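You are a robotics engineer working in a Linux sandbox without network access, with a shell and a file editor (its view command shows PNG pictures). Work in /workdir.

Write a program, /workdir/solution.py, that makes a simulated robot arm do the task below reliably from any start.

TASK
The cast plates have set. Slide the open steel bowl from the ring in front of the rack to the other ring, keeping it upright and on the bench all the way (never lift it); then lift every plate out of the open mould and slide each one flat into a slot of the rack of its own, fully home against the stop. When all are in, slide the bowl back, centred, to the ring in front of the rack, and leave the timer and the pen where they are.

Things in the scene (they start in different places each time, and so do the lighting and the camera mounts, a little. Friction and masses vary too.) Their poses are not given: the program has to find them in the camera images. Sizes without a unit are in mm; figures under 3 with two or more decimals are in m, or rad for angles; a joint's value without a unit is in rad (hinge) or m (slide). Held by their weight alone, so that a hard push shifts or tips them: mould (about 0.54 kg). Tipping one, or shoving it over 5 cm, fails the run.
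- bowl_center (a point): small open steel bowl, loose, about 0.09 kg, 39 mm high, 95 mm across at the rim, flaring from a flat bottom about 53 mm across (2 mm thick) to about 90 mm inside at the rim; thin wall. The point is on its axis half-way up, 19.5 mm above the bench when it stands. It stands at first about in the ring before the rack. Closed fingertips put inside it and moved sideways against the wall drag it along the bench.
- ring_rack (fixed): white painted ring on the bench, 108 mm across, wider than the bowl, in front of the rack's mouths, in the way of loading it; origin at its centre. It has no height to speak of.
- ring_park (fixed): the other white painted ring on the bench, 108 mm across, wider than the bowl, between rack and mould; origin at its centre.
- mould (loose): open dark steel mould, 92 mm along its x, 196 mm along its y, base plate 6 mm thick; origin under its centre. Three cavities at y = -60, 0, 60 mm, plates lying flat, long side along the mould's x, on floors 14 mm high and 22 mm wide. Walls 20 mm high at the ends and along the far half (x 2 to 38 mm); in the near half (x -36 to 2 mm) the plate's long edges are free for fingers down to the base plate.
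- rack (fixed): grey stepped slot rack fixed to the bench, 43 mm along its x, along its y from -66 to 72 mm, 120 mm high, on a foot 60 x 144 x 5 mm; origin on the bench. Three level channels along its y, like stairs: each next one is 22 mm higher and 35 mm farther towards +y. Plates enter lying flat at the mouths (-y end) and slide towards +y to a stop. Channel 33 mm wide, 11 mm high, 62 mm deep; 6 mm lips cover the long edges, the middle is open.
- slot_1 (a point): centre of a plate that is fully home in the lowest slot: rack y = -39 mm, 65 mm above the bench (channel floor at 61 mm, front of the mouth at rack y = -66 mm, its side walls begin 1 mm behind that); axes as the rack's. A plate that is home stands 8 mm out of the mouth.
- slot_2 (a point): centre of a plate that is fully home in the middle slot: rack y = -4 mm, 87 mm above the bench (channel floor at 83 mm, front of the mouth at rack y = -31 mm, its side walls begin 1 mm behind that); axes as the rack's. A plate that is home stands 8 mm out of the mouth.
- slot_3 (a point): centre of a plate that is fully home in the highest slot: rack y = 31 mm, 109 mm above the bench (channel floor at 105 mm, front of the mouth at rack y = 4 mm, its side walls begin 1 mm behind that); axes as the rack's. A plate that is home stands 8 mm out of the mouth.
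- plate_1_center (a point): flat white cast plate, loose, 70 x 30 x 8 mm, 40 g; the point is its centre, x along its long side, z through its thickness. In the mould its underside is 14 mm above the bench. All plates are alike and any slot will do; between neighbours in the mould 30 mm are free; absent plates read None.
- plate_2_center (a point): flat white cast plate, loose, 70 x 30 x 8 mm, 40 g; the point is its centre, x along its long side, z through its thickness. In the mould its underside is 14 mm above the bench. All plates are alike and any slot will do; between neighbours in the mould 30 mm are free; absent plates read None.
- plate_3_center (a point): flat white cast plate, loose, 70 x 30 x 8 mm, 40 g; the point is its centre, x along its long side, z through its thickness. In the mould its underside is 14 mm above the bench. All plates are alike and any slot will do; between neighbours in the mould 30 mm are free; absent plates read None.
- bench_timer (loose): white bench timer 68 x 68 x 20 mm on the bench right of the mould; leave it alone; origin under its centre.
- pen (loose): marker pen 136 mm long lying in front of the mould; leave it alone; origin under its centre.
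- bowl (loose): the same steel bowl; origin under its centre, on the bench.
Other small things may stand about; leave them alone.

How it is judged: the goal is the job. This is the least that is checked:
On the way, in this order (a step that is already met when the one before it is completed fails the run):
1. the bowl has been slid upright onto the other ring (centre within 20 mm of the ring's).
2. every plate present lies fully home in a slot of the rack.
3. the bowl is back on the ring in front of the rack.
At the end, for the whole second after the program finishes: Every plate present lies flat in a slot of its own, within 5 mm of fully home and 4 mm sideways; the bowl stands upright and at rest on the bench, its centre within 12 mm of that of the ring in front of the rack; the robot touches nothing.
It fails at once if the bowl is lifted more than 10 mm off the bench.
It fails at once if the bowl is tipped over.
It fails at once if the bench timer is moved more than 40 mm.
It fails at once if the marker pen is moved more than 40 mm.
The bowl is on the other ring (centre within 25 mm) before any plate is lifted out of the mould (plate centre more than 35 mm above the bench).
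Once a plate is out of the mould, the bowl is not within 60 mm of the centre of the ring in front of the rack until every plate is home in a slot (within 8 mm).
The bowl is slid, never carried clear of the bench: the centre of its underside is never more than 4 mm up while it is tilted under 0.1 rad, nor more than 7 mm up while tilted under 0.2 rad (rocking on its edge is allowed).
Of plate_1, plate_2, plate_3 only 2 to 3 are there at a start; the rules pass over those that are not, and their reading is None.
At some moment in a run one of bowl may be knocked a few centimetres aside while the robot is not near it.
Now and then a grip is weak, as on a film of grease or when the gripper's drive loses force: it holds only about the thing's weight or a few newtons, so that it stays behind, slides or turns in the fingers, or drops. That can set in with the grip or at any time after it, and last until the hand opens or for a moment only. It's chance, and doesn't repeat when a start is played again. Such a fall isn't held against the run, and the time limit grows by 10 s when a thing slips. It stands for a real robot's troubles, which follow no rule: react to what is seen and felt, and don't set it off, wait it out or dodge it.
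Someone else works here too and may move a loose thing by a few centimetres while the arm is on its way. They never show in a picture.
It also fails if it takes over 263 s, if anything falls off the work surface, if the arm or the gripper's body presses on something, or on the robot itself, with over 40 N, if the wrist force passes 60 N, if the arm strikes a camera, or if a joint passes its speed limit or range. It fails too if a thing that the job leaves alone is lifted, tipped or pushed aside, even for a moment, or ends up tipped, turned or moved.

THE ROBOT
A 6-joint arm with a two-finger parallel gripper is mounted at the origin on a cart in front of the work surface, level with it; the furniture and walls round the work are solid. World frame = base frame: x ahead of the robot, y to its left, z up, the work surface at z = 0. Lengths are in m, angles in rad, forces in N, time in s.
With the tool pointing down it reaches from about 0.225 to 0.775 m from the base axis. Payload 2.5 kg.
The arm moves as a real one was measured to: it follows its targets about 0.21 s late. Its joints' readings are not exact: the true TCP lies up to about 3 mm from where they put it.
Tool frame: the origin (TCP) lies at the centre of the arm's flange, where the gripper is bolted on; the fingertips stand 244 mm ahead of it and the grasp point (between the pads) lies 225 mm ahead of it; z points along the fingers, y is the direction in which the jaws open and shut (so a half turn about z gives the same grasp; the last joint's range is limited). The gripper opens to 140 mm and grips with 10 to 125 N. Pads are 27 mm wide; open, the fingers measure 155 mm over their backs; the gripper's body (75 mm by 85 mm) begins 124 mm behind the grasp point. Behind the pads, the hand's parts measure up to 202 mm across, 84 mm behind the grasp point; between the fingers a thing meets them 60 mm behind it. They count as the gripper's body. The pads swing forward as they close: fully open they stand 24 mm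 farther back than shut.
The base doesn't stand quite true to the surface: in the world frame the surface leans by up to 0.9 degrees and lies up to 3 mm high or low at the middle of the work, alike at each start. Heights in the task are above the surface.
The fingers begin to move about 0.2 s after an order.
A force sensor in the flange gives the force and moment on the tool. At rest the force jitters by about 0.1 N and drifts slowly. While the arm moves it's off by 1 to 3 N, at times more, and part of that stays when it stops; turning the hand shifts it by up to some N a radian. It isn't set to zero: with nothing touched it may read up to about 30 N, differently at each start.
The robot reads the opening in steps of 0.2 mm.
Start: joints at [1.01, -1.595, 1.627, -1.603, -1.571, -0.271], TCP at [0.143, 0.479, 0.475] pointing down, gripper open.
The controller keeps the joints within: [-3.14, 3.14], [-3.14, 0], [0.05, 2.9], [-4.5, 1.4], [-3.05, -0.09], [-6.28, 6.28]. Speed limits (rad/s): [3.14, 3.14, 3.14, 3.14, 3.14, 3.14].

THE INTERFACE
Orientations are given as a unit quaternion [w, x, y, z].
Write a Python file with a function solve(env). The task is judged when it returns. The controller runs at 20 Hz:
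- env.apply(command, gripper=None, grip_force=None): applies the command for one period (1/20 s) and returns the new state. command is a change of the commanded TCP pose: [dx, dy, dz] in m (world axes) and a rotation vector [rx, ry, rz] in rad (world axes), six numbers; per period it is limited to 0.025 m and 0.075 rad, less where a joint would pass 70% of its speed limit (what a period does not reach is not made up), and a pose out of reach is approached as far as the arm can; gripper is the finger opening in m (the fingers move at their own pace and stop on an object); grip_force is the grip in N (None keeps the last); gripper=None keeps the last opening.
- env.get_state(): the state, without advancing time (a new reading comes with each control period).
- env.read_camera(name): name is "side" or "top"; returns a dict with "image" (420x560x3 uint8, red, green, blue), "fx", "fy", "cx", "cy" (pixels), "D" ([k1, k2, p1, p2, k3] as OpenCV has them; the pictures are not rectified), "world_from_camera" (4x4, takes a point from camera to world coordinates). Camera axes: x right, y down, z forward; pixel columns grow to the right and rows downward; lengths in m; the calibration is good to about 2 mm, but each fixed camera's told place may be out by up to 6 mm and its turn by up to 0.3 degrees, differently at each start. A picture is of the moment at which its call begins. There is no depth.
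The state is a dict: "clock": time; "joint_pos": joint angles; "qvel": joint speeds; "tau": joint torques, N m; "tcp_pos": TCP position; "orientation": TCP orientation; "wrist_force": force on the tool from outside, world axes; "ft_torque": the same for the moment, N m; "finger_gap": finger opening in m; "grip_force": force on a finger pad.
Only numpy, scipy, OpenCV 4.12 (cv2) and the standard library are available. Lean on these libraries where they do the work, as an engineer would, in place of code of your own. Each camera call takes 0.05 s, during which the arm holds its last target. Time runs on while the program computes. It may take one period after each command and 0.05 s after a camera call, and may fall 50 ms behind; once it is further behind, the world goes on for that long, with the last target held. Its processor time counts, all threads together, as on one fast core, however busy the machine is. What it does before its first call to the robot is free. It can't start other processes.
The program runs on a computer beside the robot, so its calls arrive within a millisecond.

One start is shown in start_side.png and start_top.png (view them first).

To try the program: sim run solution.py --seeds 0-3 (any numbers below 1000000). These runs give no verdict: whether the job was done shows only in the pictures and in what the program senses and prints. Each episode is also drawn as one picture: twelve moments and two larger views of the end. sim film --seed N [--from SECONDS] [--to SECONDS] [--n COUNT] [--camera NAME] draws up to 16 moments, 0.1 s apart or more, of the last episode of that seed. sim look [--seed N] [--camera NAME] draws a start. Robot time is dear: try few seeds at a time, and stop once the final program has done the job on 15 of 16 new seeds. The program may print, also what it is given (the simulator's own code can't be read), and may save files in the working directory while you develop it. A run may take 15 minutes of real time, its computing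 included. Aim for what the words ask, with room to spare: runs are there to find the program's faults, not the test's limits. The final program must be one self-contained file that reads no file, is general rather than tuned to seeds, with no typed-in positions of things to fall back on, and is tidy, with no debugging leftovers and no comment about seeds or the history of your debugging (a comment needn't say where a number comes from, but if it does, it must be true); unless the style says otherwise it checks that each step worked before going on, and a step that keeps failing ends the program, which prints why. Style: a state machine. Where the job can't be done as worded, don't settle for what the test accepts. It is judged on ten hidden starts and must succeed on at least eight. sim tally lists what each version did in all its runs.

View /workdir/start_side.png

View /workdir/start_top.png

```bash
cd /workdir; ls -la; sim --help; sim run --help; sim look --help; sim film --help; python3 -V; nproc
```

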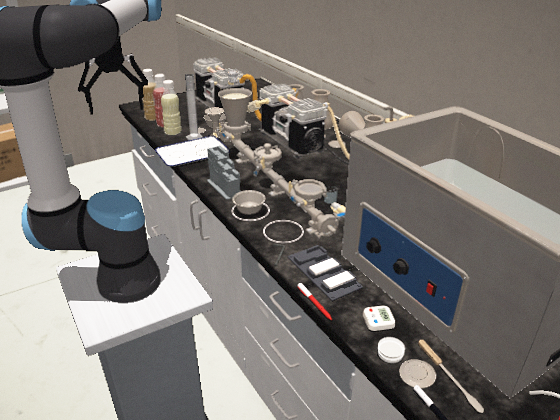

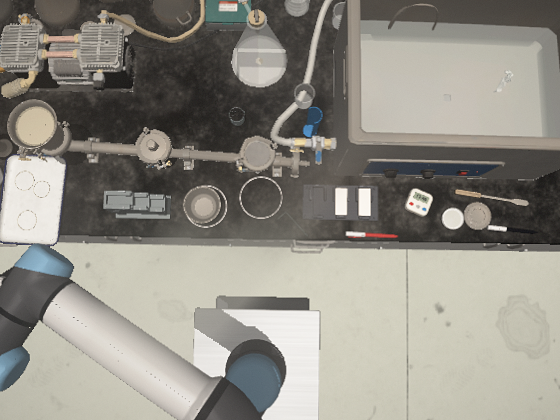

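```text
total 756
drwxr-xr-x  3 agent agent   4096 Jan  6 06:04 .
drwxr-xr-x 23 root  root    4096 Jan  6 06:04 ..
drwxr-xr-x  2 agent agent   4096 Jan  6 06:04 pics
-rw-r--r--  1 agent agent 422376 Jan  1  1970 start_side.png
-rw-r--r--  1 agent agent 335202 Jan  1  1970 start_top.png
usage: sim [-h] {run,look,film,tally} ...

positional arguments:
  {run,look,film,tally}

options:
  -h, --help            show this help message and exit
usage: sim run [-h] [--seeds SEEDS] [--film] program

positional arguments:
  program

options:
  -h, --help     show this help message and exit
  --seeds SEEDS
  --film
usage: sim look [-h] [--seed SEED] [--camera CAMERA]

options:
  -h, --help       show this help message and exit
  --seed SEED
  --camera CAMERA
usage: sim film [-h] [--seed SEED] [--from START] [--to STOP] [--n N]
                [--camera CAMERA]

options:
  -h, --help       show this help message and exit
  --seed SEED
  --from START
  --to STOP
  --n N
  --camera CAMERA
Python 3.13.15
4
```

```bash
cd /workdir; mkdir -p dev; cat > dev/grab.py <<'E'
import numpy as np, pickle, time, os
def solve(env):
    s=env.get_state(); print(s)
    d={n:[env.read_camera(n) for _ in range(2)] for n in ('side','top')}
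    for n in d: print(n,{k:v for k,v in d[n][0].items() if k!='image'})
    i=len([f for f in os.listdir('/workdir/dev') if f.startswith('g')and f.endswith('.pkl')])
    pickle.dump(d,open('/workdir/dev/g%d.pkl'%i,'wb'))
E
sim run dev/grab.py --seeds 0; sim look --seed 1; ls pics dev; sim tally; python3 -c "import matplotlib, PIL"
```

```text
seed 0: ran (1.5 s)
  peaks (forces smoothed over 0.04 s; joint_speed as a share of its limit): {'wrist_N': 0.02, 'joint_speed': 0.0}
  printed:
    {'clock': 0.0, 'joint_pos': array([ 1.009668, -1.594512,  1.62726 , -1.603488, -1.5708  , -0.27138 ]), 'qvel': array([ 5.74460766e-04, -2.72279397e-04, -1.59803056e-03,  3.08542263e-04,
           -1.29694012e-03, -2.84255324e-05]), 'tau': array([ 1.78248870e-01, -2.30740326e+01, -2.36613134e+01, -2.64133488e+00,
           -1.80620046e-02,  1.29483061e-02]), 'tcp_pos': array([0.14288442, 0.47914569, 0.47507393]), 'orientation': array([ 1.18747216e-05,  8.01782717e-01,  5.97615657e-01, -2.56035359e-05]), 'wrist_force': array([  7.15510102,  13.6923751 , -22.93091737]), 'ft_torque': array([ 0.34983455, -0.42970788, -0.14669242]), 'grip_force': 0.0, 'finger_gap': 0.13992000000000002}
    side {'fx': 509.53584721047224, 'fy': 509.53584721047224, 'cx': 281.06919983275526, 'cy': 207.90449270247257, 'D': array([-0.13049882,  0.        ,  0.        ,  0.        ,  0.        ]), 'world_from_camera': array([[ 0.84430431, -0.29191775,  0.44937097, -0.2058416 ],
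           [-0.53533154, -0.42211218,  0.73160197, -0.99741312],
           [-0.02388264, -0.85825715, -0.51266391,  0.76454623],
           [ 0.        ,  0.        ,  0.        ,  1.        ]])}
    top {'fx': 541.0275399381321, 'fy': 541.0275399381321, 'cx': 273.13499803702115, 'cy': 215.12324752980584, 'D': array([-0.08701168,  0.        ,  0.        ,  0.        ,  0.        ]), 'world_from_camera': array([[ 2.64117097e-03, -9.87396656e-01,  1.58243068e-01,
             1.93223154e-01],
           [-9.99933947e-01, -8.37614333e-04,  1.14629914e-02,
            -2.61613159e-02],
           [-1.11859727e-02, -1.58262891e-01, -9.87333647e-01,
             1.39056726e+00],
           [ 0.00000000e+00,  0.00000000e+00,  0.00000000e+00,
             1.00000000e+00]])}
1 run
picture: /workdir/pics/look_1.png
dev:
g0.pkl
grab.py

pics:
look_1.png
version 1, dev/grab.py: 1 runs, on seeds 0; peak wrist force 0 N, highest fall 0 mm, largest shift of a thing to be left alone 0 mm
The program as it stands hasn't run.
Traceback (most recent call last):
  File "<string>", line 1, in <module>
    import matplotlib, PIL
ModuleNotFoundError: No module named 'matplotlib'
```

```bash
cd /workdir; sim run dev/grab.py --seeds 1-7 | grep -E "^seed|side|top"; cat > dev/v.py <<'E'
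import pickle,cv2,numpy as np
def load(i): return pickle.load(open(f'/workdir/dev/g{i}.pkl','rb'))
def proj(c,P):
    T=np.linalg.inv(c['world_from_camera']);p=P@T[:3,:3].T+T[:3,3]
    x=p[...,:2]/p[...,2:];r=(x**2).sum(-1,keepdims=True);x=x*(1+c['D'][0]*r)
    return x*[c['fx'],c['fy']]+[c['cx'],c['cy']]
def ortho(c,z=0,res=.0007,x=(.28,.62),y=(-.45,.45)):
    X,Y=np.meshgrid(np.arange(x[1],x[0],-res),np.arange(y[1],y[0],-res),indexing='ij')
    u=proj(c,np.stack([X,Y,X*0+z],-1)).astype('f4')
    return cv2.remap(c['image'],u[...,0],u[...,1],cv2.INTER_CUBIC)[...,::-1]
if __name__=='__main__':
    for k in (0,1):
        cv2.imwrite(f'/workdir/pics/o{k}.png',np.vstack([ortho(load(i)['top'][0],x=(.32,.58)) for i in range(4*k,4*k+4)]))
    d=load(0)
    cv2.imwrite('/workdir/pics/s.png',cv2.resize(d['side'][0]['image'][120:340,170:410,::-1],None,fx=5,fy=5,interpolation=cv2.INTER_CUBIC))
    print(np.std(d['top'][0]['image'].astype(float)-d['top'][1]['image']))
E
python3 dev/v.py
```

View /workdir/pics/o0.png

View /workdir/pics/o1.png

View /workdir/pics/s.png

```text
seed 1: ran (1.5 s)
    side {'fx': 509.53584721047224, 'fy': 509.53584721047224, 'cx': 281.06919983275526, 'cy': 207.90449270247257, 'D': array([-0.13049882,  0.        ,  0.        ,  0.        ,  0.        ]), 'world_from_camera': array([[ 0.85113742, -0.29276427,  0.4357226 , -0.18836367],
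    top {'fx': 541.0275399381321, 'fy': 541.0275399381321, 'cx': 273.13499803702115, 'cy': 215.12324752980584, 'D': array([-0.08701168,  0.        ,  0.        ,  0.        ,  0.        ]), 'world_from_camera': array([[-0.01915   , -0.99080737,  0.13391797,  0.19301981],
seed 2: ran (1.5 s)
    side {'fx': 509.53584721047224, 'fy': 509.53584721047224, 'cx': 281.06919983275526, 'cy': 207.90449270247257, 'D': array([-0.13049882,  0.        ,  0.        ,  0.        ,  0.        ]), 'world_from_camera': array([[ 0.85397366, -0.27797107,  0.43984211, -0.18326247],
    top {'fx': 541.0275399381321, 'fy': 541.0275399381321, 'cx': 273.13499803702115, 'cy': 215.12324752980584, 'D': array([-0.08701168,  0.        ,  0.        ,  0.        ,  0.        ]), 'world_from_camera': array([[-0.02908725, -0.98761915,  0.1541504 ,  0.17916264],
seed 3: ran (1.5 s)
    side {'fx': 509.53584721047224, 'fy': 509.53584721047224, 'cx': 281.06919983275526, 'cy': 207.90449270247257, 'D': array([-0.13049882,  0.        ,  0.        ,  0.        ,  0.        ]), 'world_from_camera': array([[ 0.85916516, -0.24844075,  0.44733926, -0.20629474],
    top {'fx': 541.0275399381321, 'fy': 541.0275399381321, 'cx': 273.13499803702115, 'cy': 215.12324752980584, 'D': array([-0.08701168,  0.        ,  0.        ,  0.        ,  0.        ]), 'world_from_camera': array([[-0.01235206, -0.98990732,  0.14117693,  0.1944356 ],
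seed 4: ran (1.5 s)
    side {'fx': 509.53584721047224, 'fy': 509.53584721047224, 'cx': 281.06919983275526, 'cy': 207.90449270247257, 'D': array([-0.13049882,  0.        ,  0.        ,  0.        ,  0.        ]), 'world_from_camera': array([[ 0.85072294, -0.26313995,  0.45500313, -0.19934899],
    top {'fx': 541.0275399381321, 'fy': 541.0275399381321, 'cx': 273.13499803702115, 'cy': 215.12324752980584, 'D': array([-0.08701168,  0.        ,  0.        ,  0.        ,  0.        ]), 'world_from_camera': array([[-0.03263391, -0.9865694 ,  0.1600495 ,  0.19522517],
seed 5: ran (1.5 s)
    side {'fx': 509.53584721047224, 'fy': 509.53584721047224, 'cx': 281.06919983275526, 'cy': 207.90449270247257, 'D': array([-0.13049882,  0.        ,  0.        ,  0.        ,  0.        ]), 'world_from_camera': array([[ 0.86510323, -0.27303426,  0.42077155, -0.17734433],
    top {'fx': 541.0275399381321, 'fy': 541.0275399381321, 'cx': 273.13499803702115, 'cy': 215.12324752980584, 'D': array([-0.08701168,  0.        ,  0.        ,  0.        ,  0.        ]), 'world_from_camera': array([[-0.01967218, -0.98599251,  0.16562542,  0.16950998],
seed 6: ran (1.5 s)
    side {'fx': 509.53584721047224, 'fy': 509.53584721047224, 'cx': 281.06919983275526, 'cy': 207.90449270247257, 'D': array([-0.13049882,  0.        ,  0.        ,  0.        ,  0.        ]), 'world_from_camera': array([[ 0.85857831, -0.26373634,  0.43964353, -0.20310222],
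    top {'fx': 541.0275399381321, 'fy': 541.0275399381321, 'cx': 273.13499803702115, 'cy': 215.12324752980584, 'D': array([-0.08701168,  0.        ,  0.        ,  0.        ,  0.        ]), 'world_from_camera': array([[ 0.02373066, -0.9882929 ,  0.15071166,  0.17728649],
seed 7: ran (1.5 s)
    side {'fx': 509.53584721047224, 'fy': 509.53584721047224, 'cx': 281.06919983275526, 'cy': 207.90449270247257, 'D': array([-0.13049882,  0.        ,  0.        ,  0.        ,  0.        ]), 'world_from_camera': array([[ 0.86371155, -0.23984327,  0.4432579 , -0.2040156 ],
    top {'fx': 541.0275399381321, 'fy': 541.0275399381321, 'cx': 273.13499803702115, 'cy': 215.12324752980584, 'D': array([-0.08701168,  0.        ,  0.        ,  0.        ,  0.        ]), 'world_from_camera': array([[-0.01573528, -0.98984465,  0.14127975,  0.19435421],
1.5673264609059785
```

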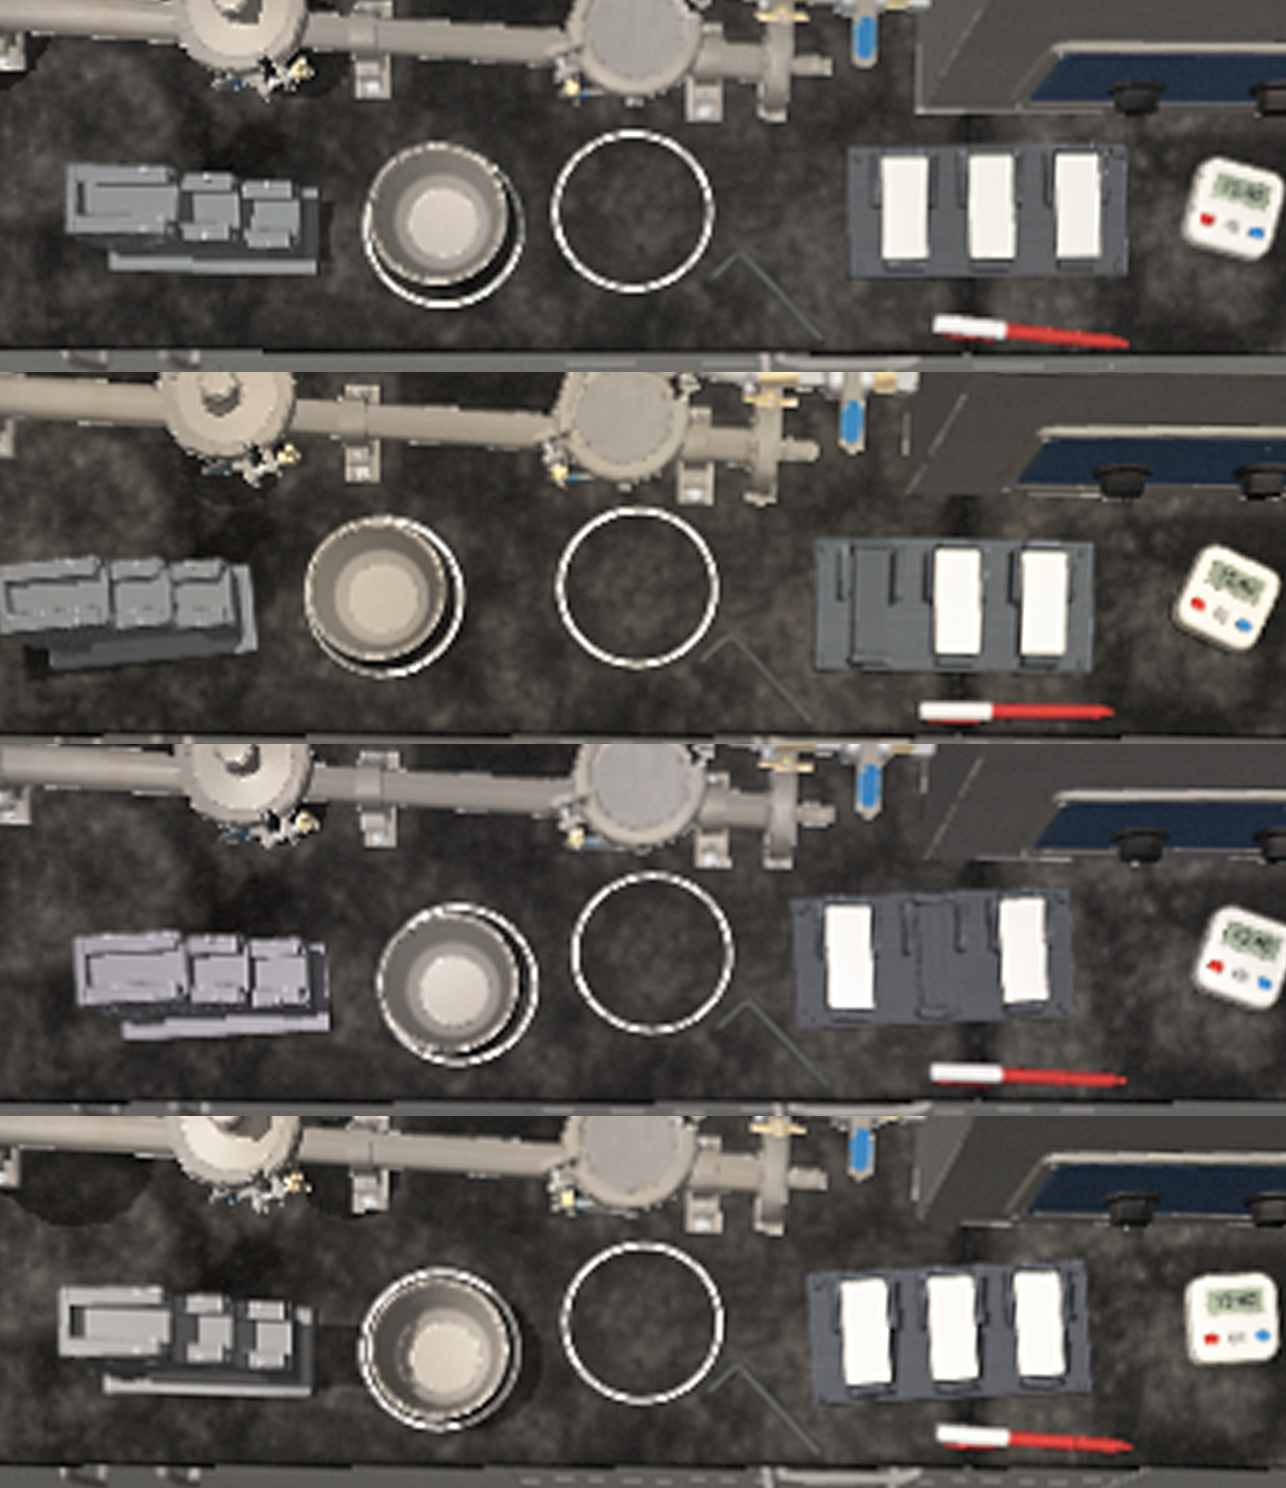

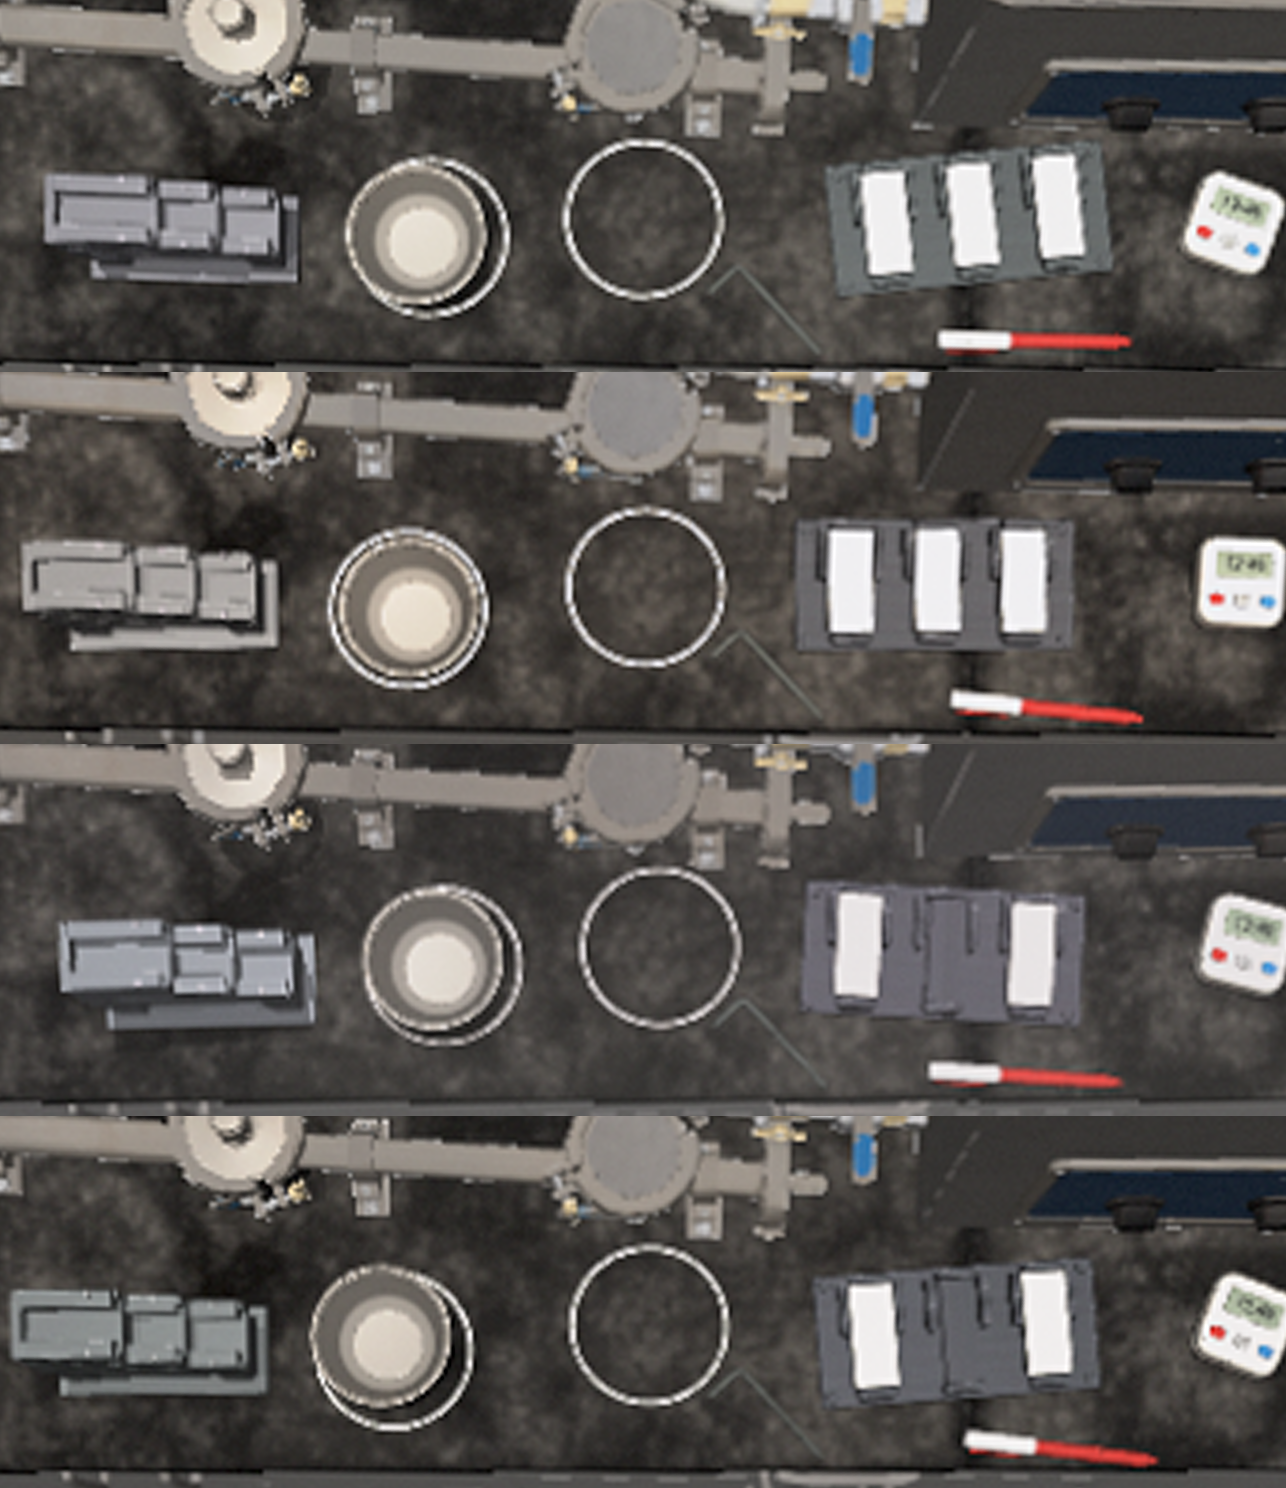

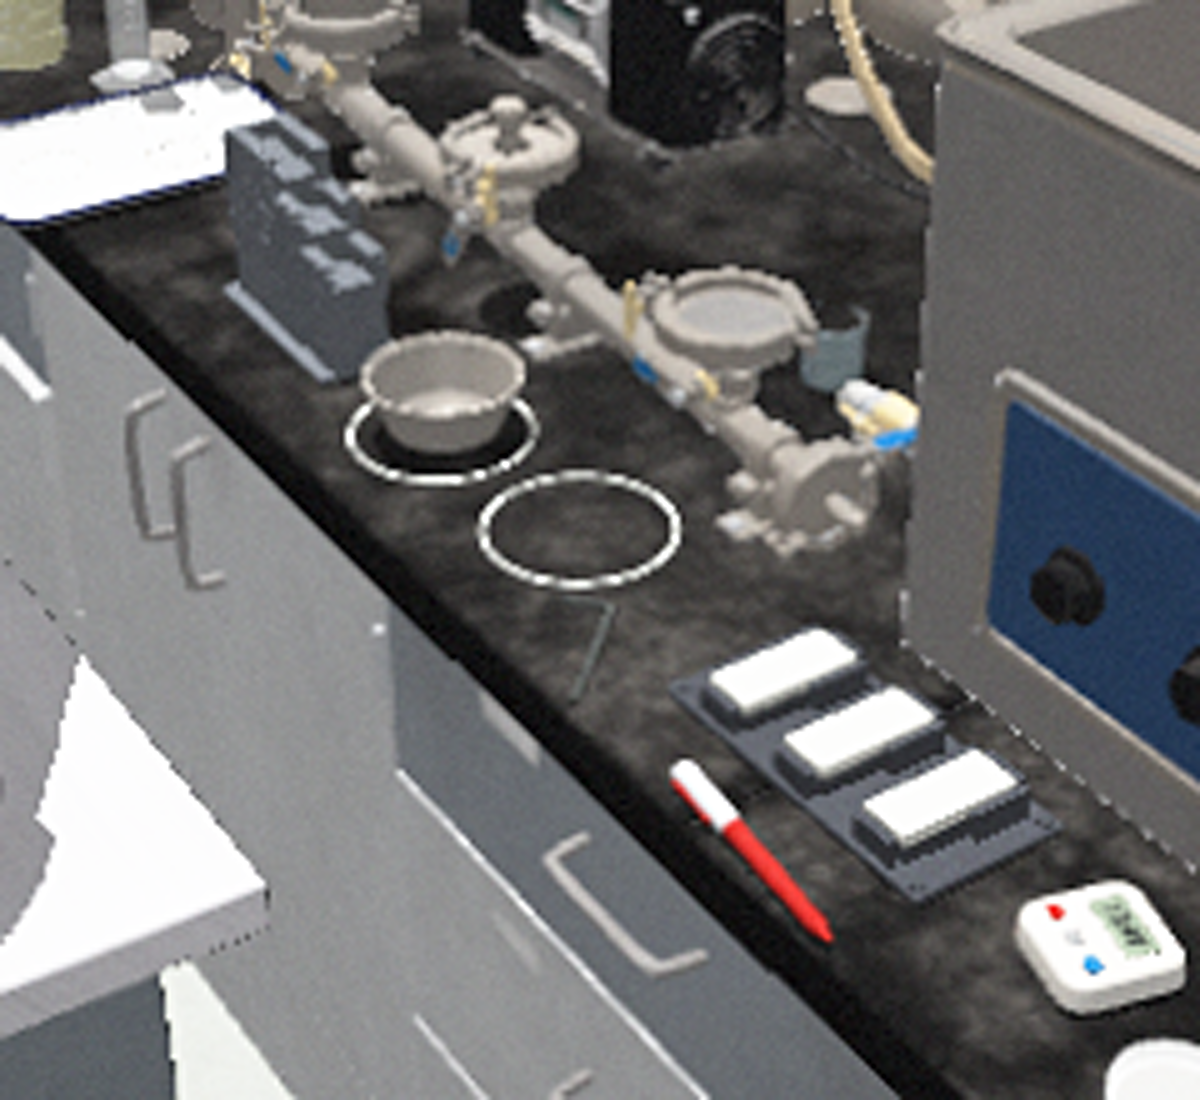

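```bash
cd /workdir; cat > dev/e1.py <<'E'
import numpy as np, pickle
from scipy.spatial.transform import Rotation as R
def down(yaw): return R.from_euler('z',yaw)*R.from_euler('x',np.pi)
def solve(env):
    s=env.get_state(); log=[]; ims={}
    C={'p':s['tcp_pos'].copy(),'r':R.from_quat(s['orientation'],scalar_first=True)}
    def step(p,r,tag,g=None):
        s=env.apply(np.r_[p-C['p'],(r*C['r'].inv()).as_rotvec()],gripper=g); C['p']=p.copy();C['r']=r
        log.append((tag,p.copy(),s)); return s
    def move(p,r=None,v=.25,tag='m',g=None,wait=10):
        p=np.array(p,float);p0,r0=C['p'],C['r'];r=r0 if r is None else r;w=(r*r0.inv()).as_rotvec()
        n=int(max(np.linalg.norm(p-p0)/v,np.linalg.norm(w)/.9)*1.5*20)+4
        for i in range(1,n+1):
            t=i/n;t=t*t*(3-2*t);step(p0+(p-p0)*t,R.from_rotvec(w*t)*r0,tag,g)
        for i in range(wait): s=step(p,r,tag+'w',g)
    def snap(k): ims[k]=({n:env.read_camera(n) for n in('top','side')},env.get_state())
    def touch(v,tag):
        f0=np.mean([l[2]['wrist_force'] for l in log[-4:]],0)
        for i in range(200):
            s=step(C['p']+[0,0,-v/20],C['r'],tag)
            if s['wrist_force'][2]-f0[2]>5:break
        for i in range(8): step(C['p'],C['r'],tag+'h')
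    move([.43,.0,.244+.17],down(0),g=0.); snap('park_hi')
    for k,(x,y,g,v) in enumerate([(.40,0,0,.004),(.46,0,0,.008),(.43,0,0,.004),(.43,0,.03,.004),(.43,0,.052,.004)]):
        move([x,y,.244+.015],g=g);move([x,y,.244+.007],wait=14); touch(v,f't{k}'); snap(f't{k}'); move([x,y,.244+.015],wait=0)
    move([.43,0,.244+.08],wait=0);move([.41,-.235,.244+.08]);snap('mould_hi');move([.41,-.235,.244+.035]);snap('mould')
    move([.41,-.235,.244+.1],wait=0);move([.42,.15,.244+.1],down(np.pi/2),g=.03);snap('rack');move([.42,.19,.244+.06]);snap('rack_lo')
    move([.42,.19,.244+.16],wait=0);move([.30,.33,.244+.18]);snap('away')
    pickle.dump((log,ims),open('/workdir/dev/e1.pk','wb'))
E
sim run dev/e1.py --seeds 0; cat > dev/a1.py <<'E'
import pickle,numpy as np,cv2
np.set_printoptions(precision=2,suppress=True,linewidth=170)
log,ims=pickle.load(open('dev/e1.pk','rb'))
for i,(t,p,s) in enumerate(log):
    if (t[0]=='t' and (t[1] in '01' or log[min(i+12,len(log)-1)][0][0]!='t' )) or (i<75 and i%3==0) or (t=='mw' and log[min(i+1,len(log)-1)][0]!='mw'): print(t,round(s['clock'],2),(p-[0,0,.244])*1e3,(s['tcp_pos']-p)*1e3,s['wrist_force'],s['ft_torque'],round(s['finger_gap']*1e3,1))
ks=['park_hi','t4','mould','rack_lo','away']
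cv2.imwrite('pics/a.png',np.vstack([np.hstack([ims[k][0]['top']['image'][60:360],ims[k][0]['side']['image'][60:360]]) for k in ks])[...,::-1])
E
python3 dev/a1.py
```

View /workdir/pics/a.png

```text
seed 0: ran (37.7 s)
  peaks (forces smoothed over 0.04 s; joint_speed as a share of its limit): {'wrist_N': 48.75, 'joint_speed': 0.21}
seed 0 drawn, picture: /workdir/pics/film_9_0.png
1 run
m 0.05 [143.05 478.86 231.04] [-0.17  0.3   0.08] [  7.09  13.67 -22.92] [ 0.35 -0.43 -0.15] 139.9
m 0.2 [145.52 474.75 230.51] [-2.33  3.89  0.5 ] [  6.34  14.06 -23.19] [ 0.37 -0.41 -0.16] 139.9
m 0.35 [150.71 466.09 229.41] [-5.6   9.39  1.22] [  6.77  14.85 -22.84] [ 0.4  -0.4  -0.14] 105.1
m 0.5 [158.37 453.31 227.78] [-8.89 15.01  1.91] [  6.98  14.22 -23.03] [ 0.39 -0.41 -0.14] 67.7
m 0.65 [168.24 436.84 225.68] [-11.96  20.22   2.64] [  7.01  14.92 -22.63] [ 0.39 -0.4  -0.15] 30.2
m 0.8 [180.06 417.11 223.17] [-14.62  24.9    3.28] [  7.14  14.4  -23.1 ] [ 0.36 -0.42 -0.15] 0.2
m 0.95 [193.56 394.57 220.29] [-16.93  28.99   3.89] [  7.53  13.34 -23.23] [ 0.35 -0.42 -0.15] 0.0
m 1.1 [208.5  369.64 217.12] [-18.88  32.5    4.32] [  8.44  13.88 -23.27] [ 0.35 -0.43 -0.15] 0.0
m 1.25 [224.61 342.76 213.69] [-20.49  35.42   4.71] [  8.64  13.42 -22.81] [ 0.31 -0.44 -0.14] 0.0
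m 1.4 [241.63 314.36 210.07] [-21.73  37.76   5.05] [  9.46  14.47 -23.36] [ 0.3  -0.44 -0.15] 0.0
m 1.55 [259.29 284.88 206.31] [-22.66  39.5    5.25] [  9.94  13.42 -22.97] [ 0.26 -0.47 -0.15] 0.0
m 1.7 [277.35 254.75 202.47] [-23.29  40.73   5.35] [ 10.41  12.36 -23.12] [ 0.23 -0.46 -0.15] 0.0
m 1.85 [295.54 224.4  198.6 ] [-23.57  41.38   5.38] [ 11.75  12.01 -23.42] [ 0.21 -0.48 -0.15] 0.0
m 2.0 [313.59 194.26 194.76] [-23.54  41.44   5.33] [ 11.34  11.39 -22.98] [ 0.19 -0.47 -0.14] 0.0
m 2.15 [331.26 164.78 191.  ] [-23.2   40.91   5.25] [ 11.43  11.62 -23.4 ] [ 0.17 -0.48 -0.14] 0.0
m 2.3 [348.28 136.38 187.38] [-22.54  39.78   5.04] [ 12.18  11.28 -22.63] [ 0.15 -0.47 -0.13] 0.0
m 2.45 [364.38 109.5  183.96] [-21.53  37.99   4.81] [ 12.51  10.53 -23.28] [ 0.11 -0.47 -0.13] 0.0
m 2.6 [379.32  84.57 180.78] [-20.22  35.59   4.51] [ 12.68   8.68 -23.24] [ 0.08 -0.46 -0.13] 0.0
m 2.75 [392.83  62.03 177.91] [-18.54  32.55   4.14] [ 13.42   9.23 -23.58] [ 0.06 -0.46 -0.13] 0.0
m 2.9 [404.65  42.31 175.39] [-16.51  28.9    3.71] [ 13.94   7.69 -22.84] [ 0.04 -0.46 -0.12] 0.0
m 3.05 [414.52  25.84 173.29] [-14.13  24.63   3.17] [ 13.92   7.03 -22.8 ] [ 0.01 -0.47 -0.12] 0.0
m 3.2 [422.18  13.05 171.66] [-11.39  19.73   2.57] [ 13.25   6.94 -23.13] [ 0.02 -0.44 -0.12] 0.0
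m 3.35 [427.37   4.39 170.56] [-8.27 14.3   1.85] [ 13.5    6.2  -22.72] [-0.01 -0.43 -0.12] 0.0
m 3.5 [429.83   0.28 170.04] [-4.8   8.26  1.07] [ 13.95   7.18 -23.31] [-0.   -0.43 -0.11] 0.0
mw 3.65 [430.   0. 170.] [-1.64  2.79  0.4 ] [ 13.56   6.62 -23.35] [-0.02 -0.43 -0.12] 0.0
mw 4.05 [430.   0. 170.] [-0.05  0.06  0.02] [ 13.45   6.77 -23.23] [ 0.02 -0.41 -0.11] 0.0
mw 5.75 [400.   0.  15.] [0.05 0.01 0.2 ] [ 14.06   6.21 -22.89] [ 0.01 -0.42 -0.11] 0.0
mw 6.65 [400.   0.   7.] [-0.01 -0.01  0.02] [ 13.9    6.45 -22.87] [ 0.01 -0.43 -0.11] 0.0
t0 6.7 [400.    0.    6.8] [-0.02  0.    0.22] [ 13.96   6.56 -22.67] [ 0.02 -0.42 -0.11] 0.0
t0 6.75 [400.    0.    6.6] [-0.01  0.01  0.44] [ 14.18   6.68 -22.37] [ 0.01 -0.42 -0.1 ] 0.0
t0 6.8 [400.    0.    6.4] [0.   0.01 0.57] [ 13.88   6.6  -22.48] [ 0.01 -0.43 -0.11] 0.0
t0 6.85 [400.    0.    6.2] [0.02 0.01 0.68] [ 14.14   6.49 -22.59] [ 0.02 -0.41 -0.1 ] 0.0
t0 6.9 [400.   0.   6.] [0.01 0.01 0.72] [ 13.6    6.38 -22.26] [ 0.02 -0.42 -0.11] 0.0
t0 6.95 [400.    0.    5.8] [0.01 0.02 0.78] [ 13.7    6.67 -22.41] [ 0.02 -0.42 -0.11] 0.0
t0 7.0 [400.    0.    5.6] [-0.02  0.01  0.79] [ 13.7    6.92 -22.68] [ 0.   -0.41 -0.1 ] 0.0
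t0 7.05 [400.    0.    5.4] [-0.01  0.    0.81] [ 13.83   6.28 -22.61] [ 0.02 -0.42 -0.11] 0.0
t0 7.1 [400.    0.    5.2] [-0.02  0.01  0.83] [ 13.7    6.83 -22.63] [ 0.02 -0.42 -0.11] 0.0
t0 7.15 [400.   0.   5.] [-0.02  0.01  0.8 ] [ 13.57   6.58 -22.68] [ 0.01 -0.42 -0.11] 0.0
t0 7.2 [400.    0.    4.8] [0.01 0.01 0.85] [ 13.82   6.88 -22.78] [ 0.02 -0.43 -0.11] 0.0
t0 7.25 [400.    0.    4.6] [-0.01  0.02  0.83] [ 13.76   6.61 -23.02] [ 0.01 -0.41 -0.12] 0.0
t0 7.3 [400.    0.    4.4] [-0.   -0.    0.82] [ 14.     6.53 -22.82] [ 0.01 -0.43 -0.11] 0.0
t0 7.35 [400.    0.    4.2] [-0.01  0.01  0.81] [ 14.13   6.72 -22.52] [ 0.01 -0.44 -0.11] 0.0
t0 7.4 [400.   0.   4.] [-0.01  0.01  0.85] [ 13.96   6.31 -22.62] [ 0.   -0.43 -0.1 ] 0.0
t0 7.45 [400.    0.    3.8] [-0.02  0.02  0.84] [ 14.16   6.22 -22.74] [-0.   -0.43 -0.11] 0.0
t0 7.5 [400.    0.    3.6] [-0.    0.04  0.83] [ 14.16   6.19 -22.7 ] [ 0.   -0.43 -0.12] 0.0
t0 7.55 [400.    0.    3.4] [-0.01  0.01  0.82] [ 14.12   6.56 -22.58] [ 0.02 -0.43 -0.11] 0.0
t0 7.6 [400.    0.    3.2] [-0.02  0.02  0.82] [ 14.17   6.48 -22.77] [ 0.01 -0.44 -0.12] 0.0
t0 7.65 [400.   0.   3.] [-0.    0.    0.84] [ 14.2    6.41 -22.69] [ 0.01 -0.44 -0.1 ] 0.0
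t0 7.7 [400.    0.    2.8] [0.   0.01 0.86] [ 14.15   6.58 -22.78] [ 0.02 -0.44 -0.11] 0.0
t0 7.75 [400.    0.    2.6] [-0.01  0.03  0.83] [ 14.08   6.72 -23.02] [ 0.02 -0.44 -0.11] 0.0
t0 7.8 [400.    0.    2.4] [-0.    0.03  0.82] [ 14.42   6.9  -22.87] [ 0.02 -0.44 -0.11] 0.0
t0 7.85 [400.    0.    2.2] [-0.01  0.03  0.87] [ 14.23   6.56 -22.84] [ 0.01 -0.43 -0.12] 0.0
t0 7.9 [400.   0.   2.] [-0.    0.04  0.83] [ 14.11   6.83 -22.78] [ 0.02 -0.43 -0.12] 0.0
t0 7.95 [400.    0.    1.8] [-0.    0.01  0.85] [ 14.25   6.68 -22.76] [ 0.01 -0.43 -0.12] 0.0
t0 8.0 [400.    0.    1.6] [-0.01  0.04  0.84] [ 14.06   6.64 -22.64] [ 0.01 -0.44 -0.11] 0.0
t0 8.05 [400.    0.    1.4] [-0.02  0.01  0.83] [ 14.3    6.89 -22.89] [ 0.02 -0.44 -0.12] 0.0
t0 8.1 [400.    0.    1.2] [-0.01  0.01  0.84] [ 14.46   6.98 -22.47] [ 0.02 -0.44 -0.11] 0.0
t0 8.15 [400.   0.   1.] [-0.03  0.03  0.82] [ 14.09   6.78 -22.52] [ 0.02 -0.43 -0.11] 0.0
t0 8.2 [400.    0.    0.8] [0.01 0.01 0.86] [ 13.     6.89 -18.95] [ 0.17 -0.05 -0.11] 0.0
t0 8.25 [400.    0.    0.6] [0.01 0.02 0.98] [  9.1    7.71 -10.46] [ 0.53  1.17 -0.1 ] 0.0
t0h 8.3 [400.    0.    0.6] [-0.02  0.04  0.9 ] [ 6.17  8.72 -4.07] [ 0.82  2.22 -0.09] 0.0
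t0h 8.35 [400.    0.    0.6] [-0.01  0.03  0.89] [3.24 9.17 1.97] [ 1.05  3.07 -0.1 ] 0.0
t0h 8.4 [400.    0.    0.6] [-0.02  0.05  0.87] [1.61 9.55 5.16] [ 1.2   3.65 -0.1 ] 0.0
t0h 8.45 [400.    0.    0.6] [-0.03  0.08  0.85] [ 0.58 10.2   7.82] [ 1.3   4.03 -0.1 ] 0.0
t0h 8.5 [400.    0.    0.6] [-0.03  0.09  0.85] [ 0.05 10.33  8.99] [ 1.36  4.28 -0.1 ] 0.0
t0h 8.55 [400.    0.    0.6] [-0.03  0.09  0.86] [-0.88 10.34  9.82] [ 1.4   4.44 -0.11] 0.0
t0h 8.6 [400.    0.    0.6] [-0.02  0.11  0.87] [-0.96 10.38 10.65] [ 1.43  4.53 -0.11] 0.0
t0h 8.65 [400.    0.    0.6] [-0.05  0.13  0.83] [-1.09 10.26 10.79] [ 1.44  4.6  -0.1 ] 0.0
mw 10.05 [460.   0.  15.] [-0.26 -0.    0.03] [ 13.16   6.15 -22.97] [-0.01 -0.4  -0.11] 0.0
mw 10.95 [460.   0.   7.] [-0.   -0.    0.05] [ 13.78   6.6  -22.42] [ 0.02 -0.42 -0.11] 0.0
t1 11.0 [460.    0.    6.6] [-0.01  0.04  0.41] [ 14.06   6.63 -22.71] [ 0.01 -0.42 -0.1 ] 0.0
t1 11.05 [460.    0.    6.2] [-0.   -0.01  0.81] [ 13.87   6.59 -22.44] [ 0.01 -0.43 -0.11] 0.0
t1 11.1 [460.    0.    5.8] [-0.    0.04  1.09] [ 13.77   6.17 -22.49] [ 0.02 -0.42 -0.12] 0.0
t1 11.15 [460.    0.    5.4] [-0.01  0.    1.28] [ 13.6    6.49 -22.86] [-0.   -0.41 -0.1 ] 0.0
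t1 11.2 [460.   0.   5.] [0.01 0.   1.45] [ 13.66   6.55 -22.76] [ 0.01 -0.41 -0.11] 0.0
t1 11.25 [460.    0.    4.6] [-0.02 -0.    1.51] [ 13.59   6.32 -22.79] [ 0.   -0.41 -0.1 ] 0.0
t1 11.3 [460.    0.    4.2] [0.   0.   1.59] [ 13.4    6.29 -22.62] [ 0.01 -0.41 -0.11] 0.0
t1 11.35 [460.    0.    3.8] [-0.01  0.04  1.62] [ 13.33   6.5  -22.89] [ 0.01 -0.4  -0.1 ] 0.0
t1 11.4 [460.    0.    3.4] [-0.03  0.02  1.6 ] [ 13.42   6.32 -22.49] [ 0.01 -0.4  -0.11] 0.0
t1 11.45 [460.   0.   3.] [-0.02  0.03  1.61] [ 13.52   6.46 -22.96] [-0.   -0.42 -0.1 ] 0.0
t1 11.5 [460.    0.    2.6] [-0.02  0.01  1.64] [ 13.54   6.57 -23.18] [ 0.   -0.41 -0.11] 0.0
t1 11.55 [460.    0.    2.2] [-0.02 -0.    1.65] [ 13.96   6.78 -22.72] [ 0.01 -0.42 -0.1 ] 0.0
t1 11.6 [460.    0.    1.8] [-0.02  0.01  1.65] [ 13.57   6.53 -22.64] [ 0.02 -0.41 -0.12] 0.0
t1 11.65 [460.    0.    1.4] [-0.02  0.02  1.64] [ 13.76   6.68 -22.34] [ 0.01 -0.42 -0.11] 0.0
t1 11.7 [460.   0.   1.] [0.01 0.02 1.66] [ 13.82   6.34 -22.83] [ 0.01 -0.43 -0.12] 0.0
t1 11.75 [460.    0.    0.6] [-0.01  0.01  1.65] [ 14.04   6.02 -22.57] [-0.01 -0.43 -0.11] 0.0
t1 11.8 [460.    0.    0.2] [0.   0.02 1.68] [ 12.38   7.19 -15.96] [ 0.27  0.19 -0.1 ] 0.0
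t1h 11.85 [460.    0.    0.2] [0.   0.04 1.55] [ 5.01  8.38 -2.13] [ 0.76  2.51 -0.1 ] 0.0
t1h 11.9 [460.    0.    0.2] [-0.01  0.06  1.51] [1.19 9.31 6.29] [ 1.07  3.92 -0.11] 0.0
t1h 11.95 [460.    0.    0.2] [-0.03  0.08  1.49] [-1.57  9.87 11.68] [ 1.27  4.85 -0.11] 0.0
t1h 12.0 [460.    0.    0.2] [-0.05  0.08  1.47] [-3.48 10.33 15.59] [ 1.41  5.46 -0.12] 0.0
t1h 12.05 [460.    0.    0.2] [-0.11  0.14  1.39] [-4.87 10.49 17.64] [ 1.48  5.85 -0.11] 0.0
t1h 12.1 [460.    0.    0.2] [-0.09  0.14  1.42] [-5.49 10.46 18.97] [ 1.53  6.11 -0.12] 0.0
t1h 12.15 [460.    0.    0.2] [-0.11  0.14  1.42] [-5.8  10.73 20.01] [ 1.56  6.26 -0.12] 0.0
t1h 12.2 [460.    0.    0.2] [-0.12  0.15  1.38] [-6.03 10.83 20.68] [ 1.57  6.38 -0.13] 0.0
mw 13.4 [430.   0.  15.] [0.23 0.02 0.06] [ 13.72   6.21 -23.04] [-0.01 -0.42 -0.11] 0.0
mw 14.3 [430.   0.   7.] [-0.03  0.02  0.01] [ 13.72   6.84 -22.47] [ 0.03 -0.42 -0.1 ] 0.0
t2 15.7 [430.    0.    1.4] [-0.01  0.01  0.83] [ 13.98   6.4  -22.58] [ 0.01 -0.43 -0.12] 0.0
t2 15.75 [430.    0.    1.2] [0.   0.   0.86] [ 14.32   6.23 -22.92] [-0.   -0.43 -0.13] 0.0
t2 15.8 [430.   0.   1.] [-0.01  0.01  0.86] [ 13.83   6.59 -22.35] [ 0.04 -0.4  -0.11] 0.0
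t2 15.85 [430.    0.    0.8] [-0.01  0.03  0.93] [ 10.4    7.49 -14.25] [ 0.34  0.68 -0.09] 0.0
t2h 15.9 [430.    0.    0.8] [-0.    0.03  0.86] [ 7.72  8.02 -8.43] [ 0.59  1.63 -0.1 ] 0.0
t2h 15.95 [430.    0.    0.8] [-0.01  0.04  0.83] [ 5.38  8.85 -3.47] [ 0.78  2.4  -0.1 ] 0.0
t2h 16.0 [430.    0.    0.8] [-0.04  0.09  0.81] [ 3.97  9.04 -0.33] [ 0.9  2.9 -0.1] 0.0
t2h 16.05 [430.    0.    0.8] [-0.05  0.1   0.79] [2.57 9.25 1.52] [ 0.98  3.24 -0.09] 0.0
t2h 16.1 [430.    0.    0.8] [-0.05  0.07  0.81] [2.51 9.49 3.11] [ 1.03  3.45 -0.1 ] 0.0
t2h 16.15 [430.    0.    0.8] [-0.05  0.1   0.79] [1.67 9.4  3.61] [ 1.06  3.59 -0.1 ] 0.0
t2h 16.2 [430.    0.    0.8] [-0.04  0.11  0.78] [1.52 9.47 4.06] [ 1.08  3.69 -0.09] 0.0
t2h 16.25 [430.    0.    0.8] [-0.05  0.1   0.78] [1.38 9.58 4.35] [ 1.1   3.74 -0.1 ] 0.0
mw 17.3 [430.   0.  15.] [-0.01  0.01 -0.  ] [ 13.82   5.98 -23.39] [-0.01 -0.42 -0.12] 30.0
mw 18.2 [430.   0.   7.] [-0.   -0.01  0.02] [ 13.84   6.8  -22.75] [ 0.01 -0.42 -0.11] 30.0
t3 19.65 [430.    0.    1.2] [-0.01  0.02  0.84] [ 14.04   6.73 -22.45] [ 0.03 -0.43 -0.11] 30.0
t3 19.7 [430.   0.   1.] [-0.02  0.03  0.85] [ 14.11   6.6  -22.82] [ 0.02 -0.42 -0.1 ] 30.0
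t3 19.75 [430.    0.    0.8] [-0.   -0.01  0.88] [ 12.15   6.92 -17.68] [ 0.24  0.14 -0.08] 30.0
t3 19.8 [430.    0.    0.6] [0.01 0.01 1.  ] [  9.41   7.89 -11.18] [ 0.54  1.08 -0.03] 30.0
t3h 19.85 [430.    0.    0.6] [-0.01  0.05  0.93] [ 6.65  7.96 -5.69] [0.8  1.94 0.02] 30.0
t3h 19.9 [430.    0.    0.6] [-0.    0.03  0.93] [ 4.38  8.46 -1.03] [1.01 2.67 0.05] 30.0
t3h 19.95 [430.    0.    0.6] [-0.01  0.08  0.91] [3.06 8.53 2.22] [1.15 3.15 0.08] 30.0
t3h 20.0 [430.    0.    0.6] [-0.03  0.09  0.87] [2.31 8.87 4.1 ] [1.25 3.46 0.09] 30.0
t3h 20.05 [430.    0.    0.6] [-0.03  0.1   0.86] [1.49 8.89 5.1 ] [1.3  3.68 0.1 ] 30.0
t3h 20.1 [430.    0.    0.6] [-0.03  0.1   0.88] [1.09 8.98 6.23] [1.34 3.81 0.1 ] 30.0
t3h 20.15 [430.    0.    0.6] [-0.04  0.09  0.84] [1.28 8.86 6.69] [1.37 3.88 0.12] 30.0
t3h 20.2 [430.    0.    0.6] [-0.06  0.11  0.82] [1.08 8.92 7.  ] [1.38 3.95 0.11] 30.0
mw 21.25 [430.   0.  15.] [-0.02 -0.   -0.02] [ 13.7    6.44 -23.55] [-0.01 -0.42 -0.12] 52.1
mw 22.15 [430.   0.   7.] [-0.02 -0.    0.04] [ 13.64   6.81 -22.73] [ 0.01 -0.43 -0.12] 52.1
t4 23.95 [430.    0.   -0.2] [-0.01  0.04  0.85] [ 14.06   6.4  -22.91] [ 0.01 -0.42 -0.11] 52.1
t4 24.0 [430.    0.   -0.4] [-0.01 -0.01  0.86] [ 13.51   6.23 -22.99] [-0.   -0.42 -0.11] 52.1
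t4 24.05 [430.    0.   -0.6] [-0.01  0.03  0.85] [ 13.91   6.49 -22.83] [ 0.02 -0.41 -0.11] 52.1
t4 24.1 [430.    0.   -0.8] [-0.    0.03  0.93] [ 10.93   6.65 -15.42] [ 0.38  0.55 -0.03] 52.1
t4h 24.15 [430.    0.   -0.8] [0.01 0.04 0.85] [ 8.41  7.05 -9.28] [0.65 1.42 0.06] 52.1
t4h 24.2 [430.    0.   -0.8] [-0.01  0.06  0.82] [ 6.34  7.29 -4.78] [0.89 2.13 0.11] 52.1
t4h 24.25 [430.    0.   -0.8] [-0.01  0.07  0.77] [ 4.94  7.59 -1.65] [1.04 2.62 0.16] 52.1
t4h 24.3 [430.    0.   -0.8] [-0.01  0.06  0.8 ] [4.   7.43 0.15] [1.13 2.94 0.17] 52.1
t4h 24.35 [430.    0.   -0.8] [-0.03  0.08  0.77] [3.44 7.71 1.25] [1.19 3.15 0.2 ] 52.1
t4h 24.4 [430.    0.   -0.8] [-0.04  0.08  0.76] [2.86 7.56 2.14] [1.22 3.28 0.2 ] 52.1
t4h 24.45 [430.    0.   -0.8] [-0.04  0.07  0.75] [2.77 7.59 2.62] [1.26 3.37 0.21] 52.1
t4h 24.5 [430.    0.   -0.8] [-0.04  0.08  0.75] [2.44 7.53 2.99] [1.26 3.42 0.22] 52.1
mw 27.5 [ 410. -235.   80.] [0.01 0.19 0.02] [ 14.17   7.11 -23.09] [ 0.02 -0.43 -0.11] 52.1
mw 28.55 [ 410. -235.   35.] [-0.01  0.    0.25] [ 14.23   6.41 -22.81] [-0.   -0.43 -0.12] 52.1
mw 32.5 [420. 150. 100.] [-0.02 -0.08  0.02] [  4.34  14.04 -22.94] [ 0.41 -0.37 -0.15] 30.0
mw 33.6 [420. 190.  60.] [-0.01 -0.18  0.23] [  4.82  13.52 -23.04] [ 0.4  -0.37 -0.14] 30.0
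```

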